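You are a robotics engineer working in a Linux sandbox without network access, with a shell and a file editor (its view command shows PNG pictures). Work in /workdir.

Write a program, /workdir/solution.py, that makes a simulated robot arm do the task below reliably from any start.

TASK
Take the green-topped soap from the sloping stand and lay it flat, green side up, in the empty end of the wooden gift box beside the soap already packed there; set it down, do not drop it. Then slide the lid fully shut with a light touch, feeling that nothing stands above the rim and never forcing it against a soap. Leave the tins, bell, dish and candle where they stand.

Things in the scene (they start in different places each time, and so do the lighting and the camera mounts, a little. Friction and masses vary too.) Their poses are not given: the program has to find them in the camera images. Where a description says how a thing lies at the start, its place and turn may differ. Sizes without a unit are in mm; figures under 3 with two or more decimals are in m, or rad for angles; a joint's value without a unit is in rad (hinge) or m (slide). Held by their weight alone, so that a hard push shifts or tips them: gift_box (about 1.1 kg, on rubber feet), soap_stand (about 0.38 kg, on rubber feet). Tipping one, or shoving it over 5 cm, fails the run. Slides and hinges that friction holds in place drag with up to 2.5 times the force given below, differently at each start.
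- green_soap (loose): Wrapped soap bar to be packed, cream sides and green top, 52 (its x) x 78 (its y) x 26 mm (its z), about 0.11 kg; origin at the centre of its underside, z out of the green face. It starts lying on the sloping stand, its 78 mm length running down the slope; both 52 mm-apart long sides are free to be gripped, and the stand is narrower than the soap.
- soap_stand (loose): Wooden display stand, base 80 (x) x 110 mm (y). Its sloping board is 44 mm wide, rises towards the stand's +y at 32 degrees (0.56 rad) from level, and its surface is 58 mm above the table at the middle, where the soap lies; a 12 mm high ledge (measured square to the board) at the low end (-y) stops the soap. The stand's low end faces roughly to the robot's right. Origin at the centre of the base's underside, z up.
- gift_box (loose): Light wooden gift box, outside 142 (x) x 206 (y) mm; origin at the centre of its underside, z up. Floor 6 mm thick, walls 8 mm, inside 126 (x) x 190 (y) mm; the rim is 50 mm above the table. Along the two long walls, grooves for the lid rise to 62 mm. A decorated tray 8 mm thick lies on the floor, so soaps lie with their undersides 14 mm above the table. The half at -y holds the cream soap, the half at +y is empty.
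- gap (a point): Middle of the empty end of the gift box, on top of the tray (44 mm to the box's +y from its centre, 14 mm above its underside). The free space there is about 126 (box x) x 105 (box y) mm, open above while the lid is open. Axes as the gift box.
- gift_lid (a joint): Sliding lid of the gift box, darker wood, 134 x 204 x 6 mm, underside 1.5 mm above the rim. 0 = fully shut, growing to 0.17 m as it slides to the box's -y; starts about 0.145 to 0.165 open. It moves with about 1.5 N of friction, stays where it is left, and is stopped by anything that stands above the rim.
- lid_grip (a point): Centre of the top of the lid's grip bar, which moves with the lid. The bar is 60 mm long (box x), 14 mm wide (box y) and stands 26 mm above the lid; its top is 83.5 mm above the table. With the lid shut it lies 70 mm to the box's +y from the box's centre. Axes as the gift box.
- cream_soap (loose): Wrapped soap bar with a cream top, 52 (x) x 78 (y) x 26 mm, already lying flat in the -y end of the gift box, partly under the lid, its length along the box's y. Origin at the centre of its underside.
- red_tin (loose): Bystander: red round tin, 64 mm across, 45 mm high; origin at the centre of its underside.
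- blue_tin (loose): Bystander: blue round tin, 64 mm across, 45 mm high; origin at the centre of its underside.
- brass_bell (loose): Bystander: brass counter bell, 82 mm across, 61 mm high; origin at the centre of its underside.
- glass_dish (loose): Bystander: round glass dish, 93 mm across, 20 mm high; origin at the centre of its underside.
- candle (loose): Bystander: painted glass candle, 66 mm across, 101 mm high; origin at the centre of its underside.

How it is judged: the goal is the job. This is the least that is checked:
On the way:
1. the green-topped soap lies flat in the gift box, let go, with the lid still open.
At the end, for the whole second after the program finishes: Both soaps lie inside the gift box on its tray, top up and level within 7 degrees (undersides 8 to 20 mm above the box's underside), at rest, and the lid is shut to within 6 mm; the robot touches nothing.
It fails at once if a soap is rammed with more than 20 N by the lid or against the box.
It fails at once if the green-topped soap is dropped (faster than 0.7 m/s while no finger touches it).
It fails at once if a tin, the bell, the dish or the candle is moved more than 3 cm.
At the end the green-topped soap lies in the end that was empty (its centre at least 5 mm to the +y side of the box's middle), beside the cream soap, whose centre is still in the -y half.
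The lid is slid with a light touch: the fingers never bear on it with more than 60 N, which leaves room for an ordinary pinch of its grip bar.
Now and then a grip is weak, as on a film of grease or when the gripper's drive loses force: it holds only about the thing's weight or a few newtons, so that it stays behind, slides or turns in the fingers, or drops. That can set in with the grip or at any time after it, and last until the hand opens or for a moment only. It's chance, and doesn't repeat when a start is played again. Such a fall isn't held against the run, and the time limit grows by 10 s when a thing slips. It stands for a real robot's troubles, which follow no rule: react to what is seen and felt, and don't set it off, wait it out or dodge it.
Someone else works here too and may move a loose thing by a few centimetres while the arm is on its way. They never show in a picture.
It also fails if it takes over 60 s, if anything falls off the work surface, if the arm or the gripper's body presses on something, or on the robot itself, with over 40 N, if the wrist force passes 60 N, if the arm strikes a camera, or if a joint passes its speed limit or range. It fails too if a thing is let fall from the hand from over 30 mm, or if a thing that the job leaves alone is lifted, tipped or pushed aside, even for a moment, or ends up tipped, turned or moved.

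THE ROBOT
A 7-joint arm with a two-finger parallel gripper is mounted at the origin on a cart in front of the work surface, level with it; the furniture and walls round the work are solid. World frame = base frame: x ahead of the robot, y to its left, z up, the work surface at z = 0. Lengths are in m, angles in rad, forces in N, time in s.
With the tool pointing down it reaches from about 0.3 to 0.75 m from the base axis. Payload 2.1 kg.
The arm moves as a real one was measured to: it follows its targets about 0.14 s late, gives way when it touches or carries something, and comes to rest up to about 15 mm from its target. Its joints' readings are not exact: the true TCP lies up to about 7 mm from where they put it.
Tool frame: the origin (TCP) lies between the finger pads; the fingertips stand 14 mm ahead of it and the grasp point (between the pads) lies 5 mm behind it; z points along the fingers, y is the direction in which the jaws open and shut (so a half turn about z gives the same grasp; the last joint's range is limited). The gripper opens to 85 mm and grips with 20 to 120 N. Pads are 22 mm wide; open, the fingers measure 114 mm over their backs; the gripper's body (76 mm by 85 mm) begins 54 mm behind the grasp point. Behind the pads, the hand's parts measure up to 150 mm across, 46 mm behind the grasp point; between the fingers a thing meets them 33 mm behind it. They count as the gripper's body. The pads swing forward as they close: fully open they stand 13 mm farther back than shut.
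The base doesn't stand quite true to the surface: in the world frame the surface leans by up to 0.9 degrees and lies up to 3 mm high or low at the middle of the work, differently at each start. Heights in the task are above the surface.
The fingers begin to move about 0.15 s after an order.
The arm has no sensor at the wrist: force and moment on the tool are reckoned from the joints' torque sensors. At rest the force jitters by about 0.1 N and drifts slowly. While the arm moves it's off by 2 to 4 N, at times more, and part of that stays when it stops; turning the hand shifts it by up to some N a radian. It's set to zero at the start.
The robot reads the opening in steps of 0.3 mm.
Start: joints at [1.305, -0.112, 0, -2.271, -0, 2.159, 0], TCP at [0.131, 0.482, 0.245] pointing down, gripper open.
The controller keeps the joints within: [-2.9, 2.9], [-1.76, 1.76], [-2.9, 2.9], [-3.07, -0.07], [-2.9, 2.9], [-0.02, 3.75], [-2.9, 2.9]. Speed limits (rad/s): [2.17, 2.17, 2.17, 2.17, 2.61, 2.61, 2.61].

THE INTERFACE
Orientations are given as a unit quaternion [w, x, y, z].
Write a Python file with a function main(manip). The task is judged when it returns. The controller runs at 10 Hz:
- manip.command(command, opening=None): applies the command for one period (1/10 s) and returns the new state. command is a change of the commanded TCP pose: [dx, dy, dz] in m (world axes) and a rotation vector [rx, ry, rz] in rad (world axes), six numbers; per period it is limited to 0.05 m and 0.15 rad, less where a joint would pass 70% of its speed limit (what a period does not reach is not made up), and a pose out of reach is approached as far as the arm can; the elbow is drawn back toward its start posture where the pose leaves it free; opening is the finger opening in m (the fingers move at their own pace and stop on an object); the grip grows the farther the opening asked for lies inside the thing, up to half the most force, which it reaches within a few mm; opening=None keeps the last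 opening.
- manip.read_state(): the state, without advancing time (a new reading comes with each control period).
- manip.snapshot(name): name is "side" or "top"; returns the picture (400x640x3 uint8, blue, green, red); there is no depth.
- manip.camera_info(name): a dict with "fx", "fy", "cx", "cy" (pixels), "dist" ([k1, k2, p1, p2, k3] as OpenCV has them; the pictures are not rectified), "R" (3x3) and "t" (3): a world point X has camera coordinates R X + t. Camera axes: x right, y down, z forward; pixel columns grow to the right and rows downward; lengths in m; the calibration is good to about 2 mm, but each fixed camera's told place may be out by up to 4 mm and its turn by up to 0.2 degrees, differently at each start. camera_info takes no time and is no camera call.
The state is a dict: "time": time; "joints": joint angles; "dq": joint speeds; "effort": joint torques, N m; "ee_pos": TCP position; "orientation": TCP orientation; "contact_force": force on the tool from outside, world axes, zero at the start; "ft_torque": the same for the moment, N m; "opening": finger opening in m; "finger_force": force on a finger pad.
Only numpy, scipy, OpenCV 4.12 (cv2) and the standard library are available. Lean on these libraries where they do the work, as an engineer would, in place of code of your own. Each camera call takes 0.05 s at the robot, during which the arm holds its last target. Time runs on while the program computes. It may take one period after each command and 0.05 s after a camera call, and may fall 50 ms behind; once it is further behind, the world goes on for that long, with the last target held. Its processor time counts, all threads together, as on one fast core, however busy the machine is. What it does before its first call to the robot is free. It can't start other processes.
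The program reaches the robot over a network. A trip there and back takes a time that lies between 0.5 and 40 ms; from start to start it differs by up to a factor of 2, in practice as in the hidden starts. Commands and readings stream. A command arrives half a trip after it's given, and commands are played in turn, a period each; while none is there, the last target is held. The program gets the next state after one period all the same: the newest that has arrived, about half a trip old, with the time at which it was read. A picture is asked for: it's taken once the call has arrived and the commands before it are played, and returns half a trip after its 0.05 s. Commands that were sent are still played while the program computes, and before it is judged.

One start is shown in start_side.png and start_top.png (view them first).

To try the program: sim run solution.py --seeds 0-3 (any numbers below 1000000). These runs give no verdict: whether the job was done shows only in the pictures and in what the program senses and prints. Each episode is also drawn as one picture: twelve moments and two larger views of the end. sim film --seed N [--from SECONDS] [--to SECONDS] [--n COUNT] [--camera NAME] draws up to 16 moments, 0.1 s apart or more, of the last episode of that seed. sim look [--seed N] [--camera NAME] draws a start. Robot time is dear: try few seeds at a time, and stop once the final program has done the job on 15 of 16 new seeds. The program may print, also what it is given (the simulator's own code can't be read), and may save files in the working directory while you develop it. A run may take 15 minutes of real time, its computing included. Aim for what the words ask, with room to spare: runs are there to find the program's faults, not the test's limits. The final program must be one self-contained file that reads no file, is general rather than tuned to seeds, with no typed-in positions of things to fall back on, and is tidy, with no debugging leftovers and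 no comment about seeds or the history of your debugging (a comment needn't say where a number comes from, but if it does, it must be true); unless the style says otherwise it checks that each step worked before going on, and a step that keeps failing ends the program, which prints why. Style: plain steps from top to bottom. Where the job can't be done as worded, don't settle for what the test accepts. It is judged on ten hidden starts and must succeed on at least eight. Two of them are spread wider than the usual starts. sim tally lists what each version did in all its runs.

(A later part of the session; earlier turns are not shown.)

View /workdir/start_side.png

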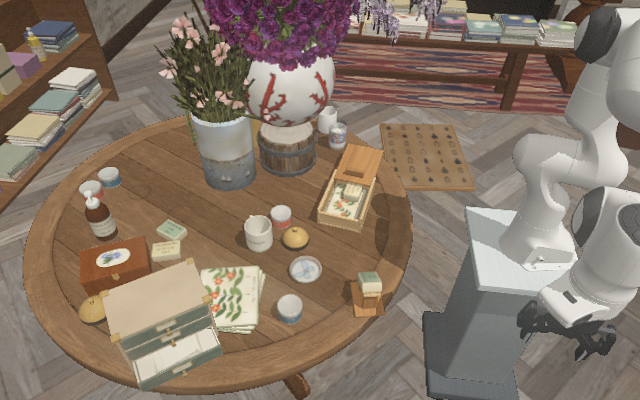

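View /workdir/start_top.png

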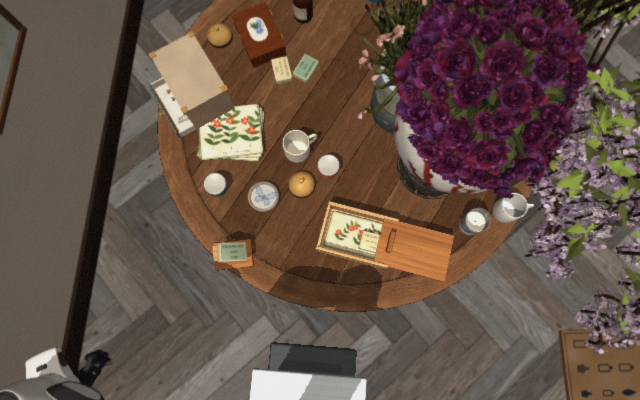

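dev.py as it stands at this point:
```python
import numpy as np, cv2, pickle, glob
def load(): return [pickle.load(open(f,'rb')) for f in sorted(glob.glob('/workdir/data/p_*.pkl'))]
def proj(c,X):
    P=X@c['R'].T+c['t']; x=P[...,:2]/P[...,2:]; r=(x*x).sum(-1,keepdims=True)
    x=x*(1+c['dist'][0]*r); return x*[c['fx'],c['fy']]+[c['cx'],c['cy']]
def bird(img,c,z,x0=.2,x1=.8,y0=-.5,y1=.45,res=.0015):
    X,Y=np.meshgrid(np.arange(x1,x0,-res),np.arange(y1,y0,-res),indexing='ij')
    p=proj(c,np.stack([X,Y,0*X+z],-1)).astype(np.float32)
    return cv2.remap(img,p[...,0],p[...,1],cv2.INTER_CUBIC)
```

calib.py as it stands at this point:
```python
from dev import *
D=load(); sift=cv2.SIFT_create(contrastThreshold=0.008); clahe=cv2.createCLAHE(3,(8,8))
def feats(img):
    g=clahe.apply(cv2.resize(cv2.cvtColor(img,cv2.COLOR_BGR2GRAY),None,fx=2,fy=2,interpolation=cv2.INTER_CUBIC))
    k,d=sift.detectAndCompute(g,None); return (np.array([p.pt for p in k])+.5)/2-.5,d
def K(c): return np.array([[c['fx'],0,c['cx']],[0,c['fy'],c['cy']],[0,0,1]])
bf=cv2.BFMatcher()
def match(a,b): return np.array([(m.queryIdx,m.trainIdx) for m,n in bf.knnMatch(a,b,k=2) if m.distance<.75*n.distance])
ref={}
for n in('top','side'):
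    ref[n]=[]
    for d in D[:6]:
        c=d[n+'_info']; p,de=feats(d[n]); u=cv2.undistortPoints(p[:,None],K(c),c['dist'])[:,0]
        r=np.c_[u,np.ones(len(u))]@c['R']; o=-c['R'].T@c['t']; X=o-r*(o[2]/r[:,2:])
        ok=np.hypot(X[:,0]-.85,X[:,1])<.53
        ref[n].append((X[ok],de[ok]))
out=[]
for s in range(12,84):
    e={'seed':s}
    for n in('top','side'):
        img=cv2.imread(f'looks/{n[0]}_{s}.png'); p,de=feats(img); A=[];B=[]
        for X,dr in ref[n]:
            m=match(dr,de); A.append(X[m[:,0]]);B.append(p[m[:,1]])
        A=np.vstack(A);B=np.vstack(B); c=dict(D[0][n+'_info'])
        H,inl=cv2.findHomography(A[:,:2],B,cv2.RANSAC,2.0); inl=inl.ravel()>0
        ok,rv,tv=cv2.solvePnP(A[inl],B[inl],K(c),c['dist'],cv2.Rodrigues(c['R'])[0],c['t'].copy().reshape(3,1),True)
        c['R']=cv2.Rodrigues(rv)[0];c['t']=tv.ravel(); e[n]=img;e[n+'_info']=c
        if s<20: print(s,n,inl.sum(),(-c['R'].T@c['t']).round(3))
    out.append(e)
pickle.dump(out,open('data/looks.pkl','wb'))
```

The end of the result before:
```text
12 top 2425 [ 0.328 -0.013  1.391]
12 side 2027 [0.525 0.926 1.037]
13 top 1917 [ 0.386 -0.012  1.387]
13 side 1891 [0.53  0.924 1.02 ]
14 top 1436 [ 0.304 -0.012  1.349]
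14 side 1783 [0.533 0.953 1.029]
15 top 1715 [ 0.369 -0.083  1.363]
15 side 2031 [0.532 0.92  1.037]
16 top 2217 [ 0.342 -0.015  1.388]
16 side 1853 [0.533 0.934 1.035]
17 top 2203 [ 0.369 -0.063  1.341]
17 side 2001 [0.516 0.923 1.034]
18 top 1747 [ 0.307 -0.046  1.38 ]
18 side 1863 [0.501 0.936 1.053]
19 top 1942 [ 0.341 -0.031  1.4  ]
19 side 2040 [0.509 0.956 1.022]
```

```bash
cd /workdir; cat > per.py <<'E'
import numpy as np, cv2
from scipy.optimize import least_squares, minimize
from scipy.ndimage import map_coordinates
from scipy.spatial.transform import Rotation
def rz(a): return Rotation.from_euler("z",a).as_matrix()
class View:
    def __init__(s,img,info,shift=np.zeros(3)):
        s.img=img.astype(np.float32); s.info=info; s.R=np.array(info['R']); s.t=np.array(info['t'])-s.R@shift
        s.eye=-s.R.T@s.t
    def project(s,X):
        c=s.info;P=X@s.R.T+s.t; x=P[...,:2]/P[...,2:]; r=(x*x).sum(-1,keepdims=True)
        return x*(1+c['dist'][0]*r)*[c['fx'],c['fy']]+[c['cx'],c['cy']]
    def sample(s,im,X):
        p=s.project(X).astype(np.float32)
        return cv2.remap(im,p[...,0],p[...,1],cv2.INTER_LINEAR,borderMode=cv2.BORDER_REPLICATE)
def grid(xs,ys,z):
    X,Y=np.meshgrid(xs,ys,indexing='ij'); return np.stack([X,Y,0*X+z],-1)
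def coarse_box(v):
    res=.003
    G=grid(np.arange(.15,.95,res),np.arange(-.65,.5,res),.058)
    L=cv2.GaussianBlur(np.log(v.sample(v.img[...,1],G)+10),(0,0),.7)
    gx,gy=[np.tanh(g/.1).astype(np.float32) for g in np.gradient(L)]
    T=grid(np.arange(-45,46)*res,np.arange(-45,46)*res,0)
    best=(-1e9,)
    for yaw in np.radians(np.arange(-60,61,3)):
        p=T@rz(yaw); x,y=p[...,0],p[...,1]
        line=lambda d:np.exp(-.5*(d/.003)**2)
        nx=-np.sign(x)*line(abs(x)-.071)*(abs(y)<.1)
        ny=-line(y-.103)*(abs(x)<.07)*1.5+line(y+.053)*0
        n=np.stack([nx,ny,0*x],-1)@rz(yaw).T; n=n.astype(np.float32)
        S=cv2.matchTemplate(gx,n[...,0],cv2.TM_CCORR)+cv2.matchTemplate(gy,n[...,1],cv2.TM_CCORR)
        i,j=np.unravel_index(S.argmax(),S.shape)
        best=max(best,(S[i,j]/abs(np.hypot(nx,ny)).sum(),G[i+45,j+45,0],G[i+45,j+45,1],yaw))
    return best
E
cat > t1.py <<'E'
from dev import *; from per import *; import time
D=load()+pickle.load(open('data/looks.pkl','rb'))
ims=[];res=[]
for d in D:
    v=View(d['top'],d['top_info']); t=time.process_time(); b=coarse_box(v); res.append(b); t=time.process_time()-t
    G=grid(np.arange(.1,-.1,-.001),np.arange(.13,-.13,-.001),.058)@rz(b[3]).T+[b[1],b[2],0]
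    a=v.sample(d['top'],G); cv2.rectangle(a,(27,29),(233,171),(255,0,0)); cv2.putText(a,f"{d.get('seed','')} {b[0]:.2f}",(5,195),0,.5,(255,255,255)); ims.append(a)
print(t); res=np.array(res); print(res.min(0),res.max(0)); np.save('data/coarse.npy',res)
cv2.imwrite('a.png',np.vstack([np.hstack(ims[i:i+7]) for i in range(0,84,7)]))
E
OMP_NUM_THREADS=1 python3 t1.py
```

View /workdir/a.png

```text
0.12888555099999977
[ 0.64269376  0.42       -0.203      -0.26179939] [0.94357147 0.603      0.061      0.26179939]
```

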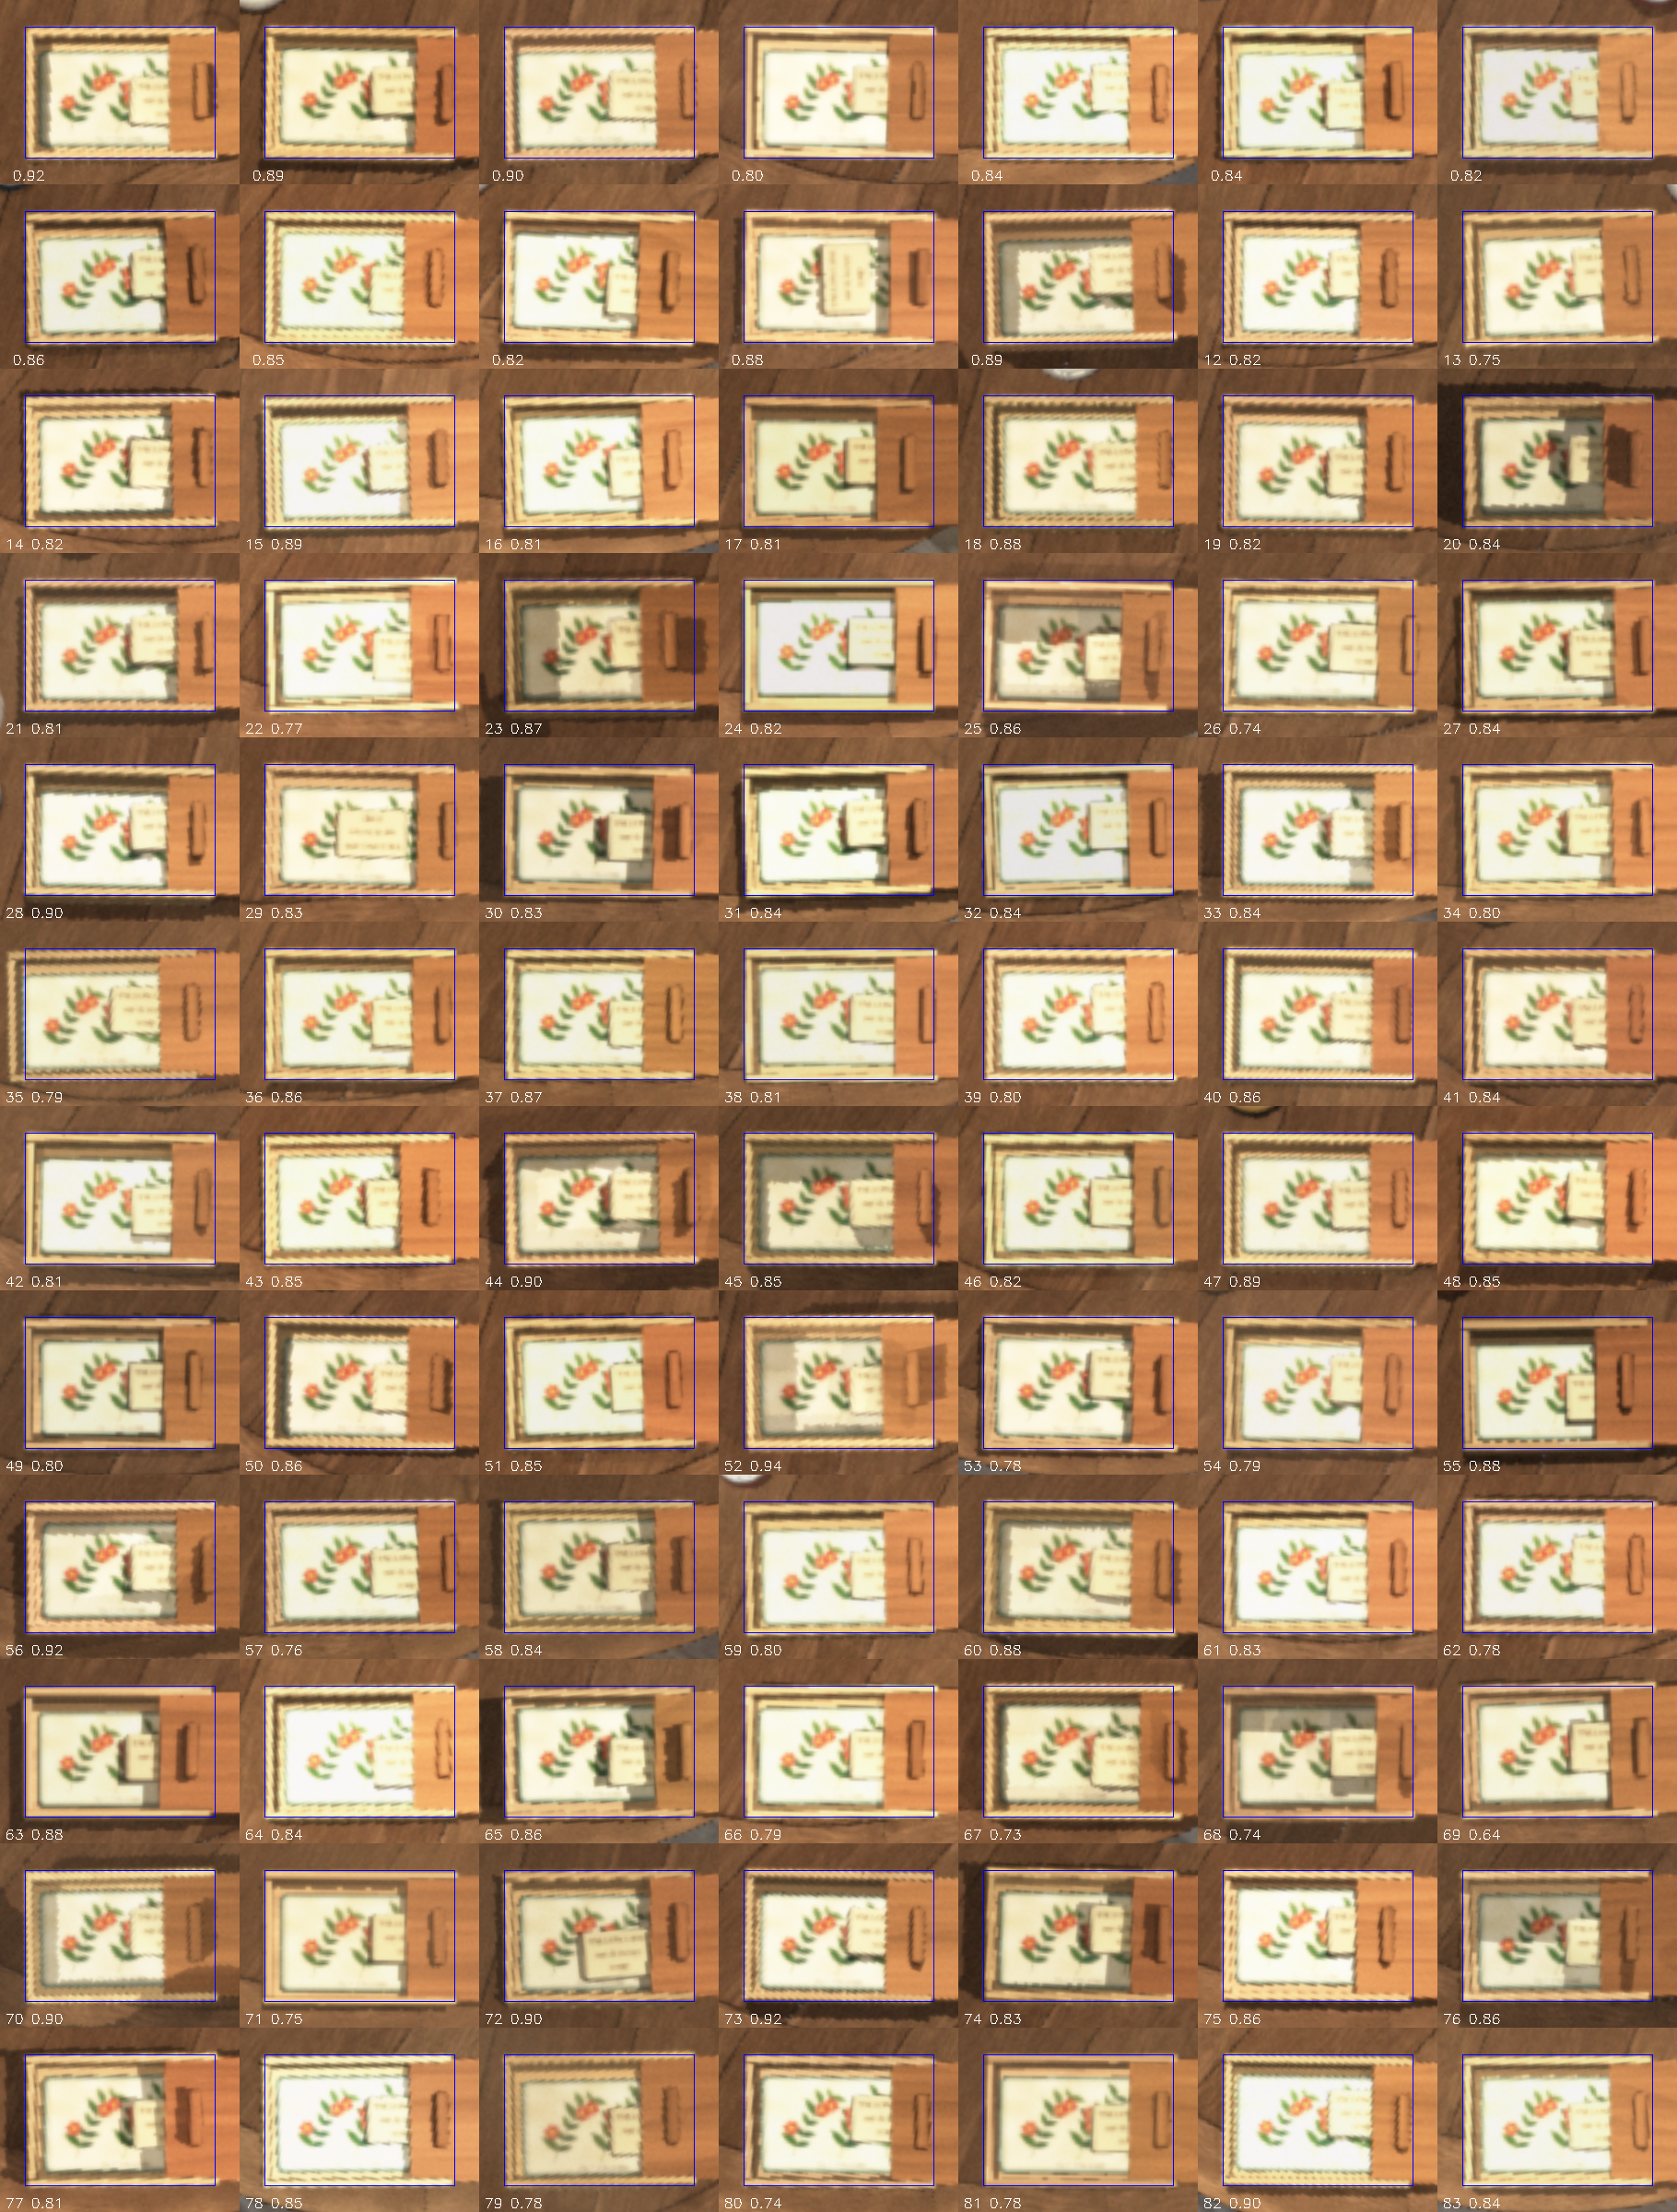

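```bash
cd /workdir; cat > t2.py <<'E'
from dev import *; from per import *; import time
D=load()+pickle.load(open('data/looks.pkl','rb')); C=np.load('data/coarse.npy')
def seg(a,b,n,k=24): 
    P=np.linspace(a,b,k); return P,np.tile(n,(k,1))
S=[seg((.074,-.1,.062),(.074,.1,.062),(1,0,0)),seg((-.074,-.1,.062),(-.074,.1,.062),(-1,0,0)),seg((-.06,.103,.05),(.06,.103,.05),(0,1,0))]
P=np.vstack([s[0] for s in S]);N=np.vstack([s[1] for s in S])
acc={}
for d,c in zip(D,C):
    if d.get('seed')==35: continue
    v=View(d['top'],d['top_info']); L=v.img[...,1]
    def f(p):
        X=np.stack([P-N*.002,P+N*.002])@rz(p[2]/100).T+[p[0]/1000,p[1]/1000,0]
        u=v.project(X); a=map_coordinates(L,[u[...,1],u[...,0]],order=1); return -(a[0]-a[1]).mean()
    p0=np.array([c[1]*1000,c[2]*1000,c[3]*100])
    p=minimize(f,p0,method='Nelder-Mead',options=dict(initial_simplex=np.vstack([p0,p0+2*np.eye(3)]),xatol=.05,fatol=1)).x
    for n in('top','side'):
      v=View(d[n],d[n+'_info'])
      for z in(.062,.05):
        G=grid(np.arange(.1,-.1,-.00033333),np.arange(.18,-.13,-.00033333),z)@rz(p[2]/100).T+[p[0]/1000,p[1]/1000,0]
        acc.setdefault((n,z),[]).append(v.sample(v.img,G).astype(np.uint8))
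o={}
for k,a in acc.items():
    a=np.mean(a,0).astype(np.uint8)
    for x in(-71,-63,63,71): a[300-3*x,::4]=(255,0,0)
    for y in(103,95,-103): a[::4,540-3*y]=(255,0,0)
    o[k]=a
cv2.imwrite('a.png',np.vstack([np.hstack([o[n,z] for z in(.062,.05)]) for n in('top','side')]))
a=np.mean(acc['top',.062],0)[...,1]
print([(100-i//3,int(a[i,350:550].mean())) for i in list(range(60,135,3))+list(range(465,540,3))])
a=np.mean(acc['top',.05],0)[...,1]
print([(180-i//3,int(a[200:400,i].mean())) for i in range(210,300,3)])
a=np.mean(acc['top',.062],0)[...,1]
print([(180-i//3,int(a[86:92,i].mean()),int(a[508:514,i].mean())) for i in range(825,880,3)])
E
OMP_NUM_THREADS=1 python3 t2.py
```

View /workdir/a.png

```text
[(80, 76), (79, 75), (78, 75), (77, 76), (76, 76), (75, 78), (74, 82), (73, 86), (72, 91), (71, 98), (70, 106), (69, 118), (68, 136), (67, 155), (66, 172), (65, 182), (64, 186), (63, 184), (62, 177), (61, 164), (60, 147), (59, 129), (58, 113), (57, 100), (56, 93), (-55, 208), (-56, 199), (-57, 189), (-58, 180), (-59, 172), (-60, 168), (-61, 167), (-62, 169), (-63, 171), (-64, 172), (-65, 173), (-66, 178), (-67, 187), (-68, 193), (-69, 195), (-70, 193), (-71, 190), (-72, 179), (-73, 156), (-74, 127), (-75, 101), (-76, 84), (-77, 75), (-78, 71), (-79, 70)]
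[(110, 70), (109, 69), (108, 69), (107, 71), (106, 78), (105, 90), (104, 109), (103, 137), (102, 167), (101, 188), (100, 198), (99, 199), (98, 197), (97, 188), (96, 170), (95, 151), (94, 141), (93, 140), (92, 145), (91, 150), (90, 154), (89, 158), (88, 163), (87, 170), (86, 179), (85, 189), (84, 199), (83, 209), (82, 216), (81, 222)]
[(-95, 110, 190), (-96, 110, 189), (-97, 110, 186), (-98, 110, 183), (-99, 109, 178), (-100, 108, 171), (-101, 106, 160), (-102, 102, 145), (-103, 99, 131), (-104, 95, 118), (-105, 92, 108), (-106, 89, 101), (-107, 87, 96), (-108, 85, 93), (-109, 84, 92), (-110, 83, 91), (-111, 83, 91), (-112, 82, 91), (-113, 82, 91)]
```

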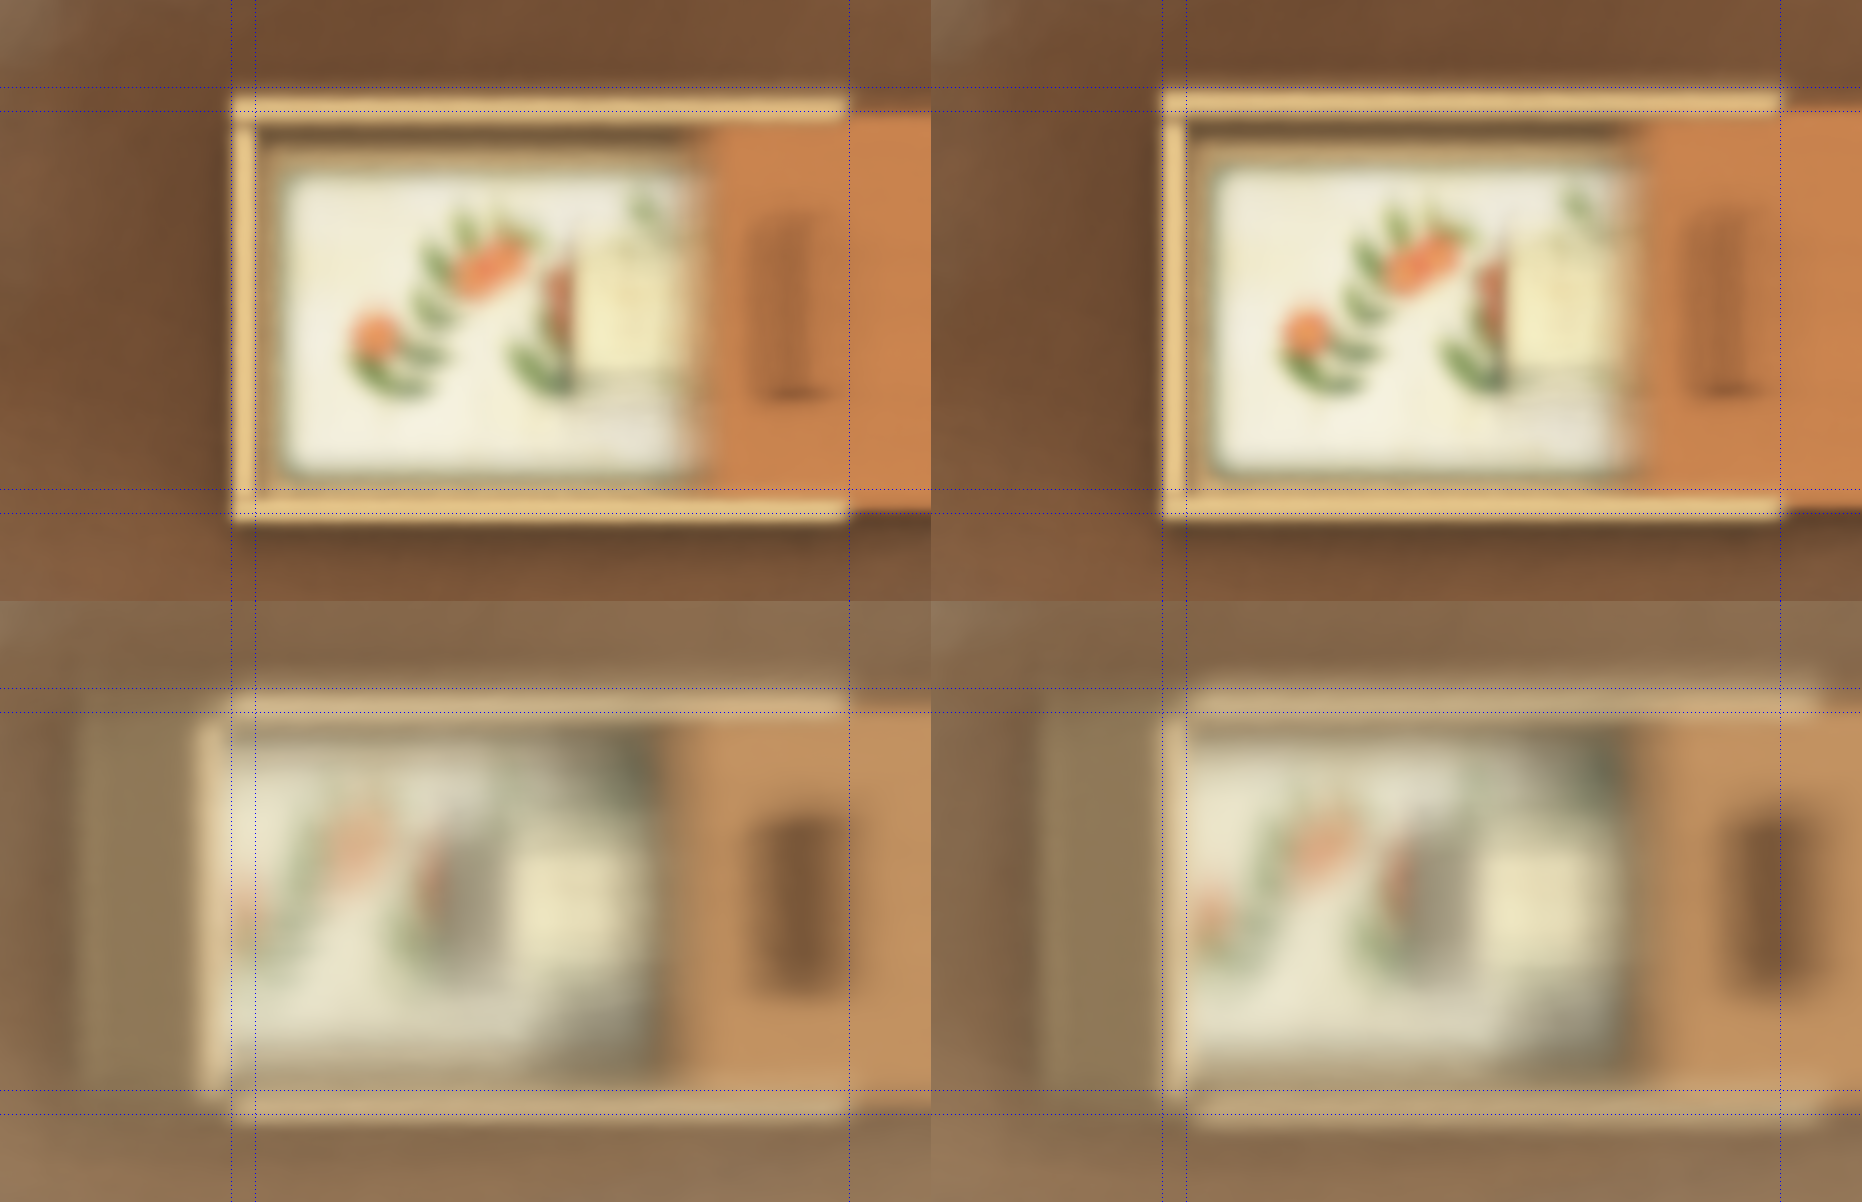

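```bash
cd /workdir; cat > t3.py <<'E'
from dev import *; from per import *; import time
D=load()+pickle.load(open('data/looks.pkl','rb')); C=np.load('data/coarse.npy')
ims=[]
for i in (0,10,11,20,22,29,42,45,52,64,70,72,15,78):
    d=D[i];c=C[i];row=[]
    for n in('top','side'):
        v=View(d[n],d[n+'_info'])
        G=grid(np.arange(.075,-.075,-.001),np.arange(.11,-.09,-.001),.04)@rz(c[3]).T+[c[1],c[2],0]
        a=v.sample(v.img,G); L=np.log(a+5)
        g=lambda x:cv2.cvtColor(np.clip(x*255,0,255).astype(np.uint8),cv2.COLOR_GRAY2BGR)
        row+=[a.astype(np.uint8),g((L[...,1]-L[...,0])/.5),g((L[...,1]-L[...,2])/.4+.5)]
    ims.append(np.hstack(row))
cv2.imwrite('a.png',np.vstack(ims))
ims=[]
for i in (0,1,11,20,23,35,45,58,65,70,77,79):
    d=D[i]
    for n in('top','side'):
        a=d[n][150:330,170:470] if n=='top' else d[n][160:340,180:480]
        L=np.log(a+5.); ims.append(np.hstack([a,g((L[...,1]-L[...,2])/.4+.5)]))
cv2.imwrite('b.png',np.vstack([np.hstack(ims[i:i+3]) for i in range(0,24,3)]))
E
OMP_NUM_THREADS=1 python3 t3.py
```

View /workdir/a.png

View /workdir/b.png

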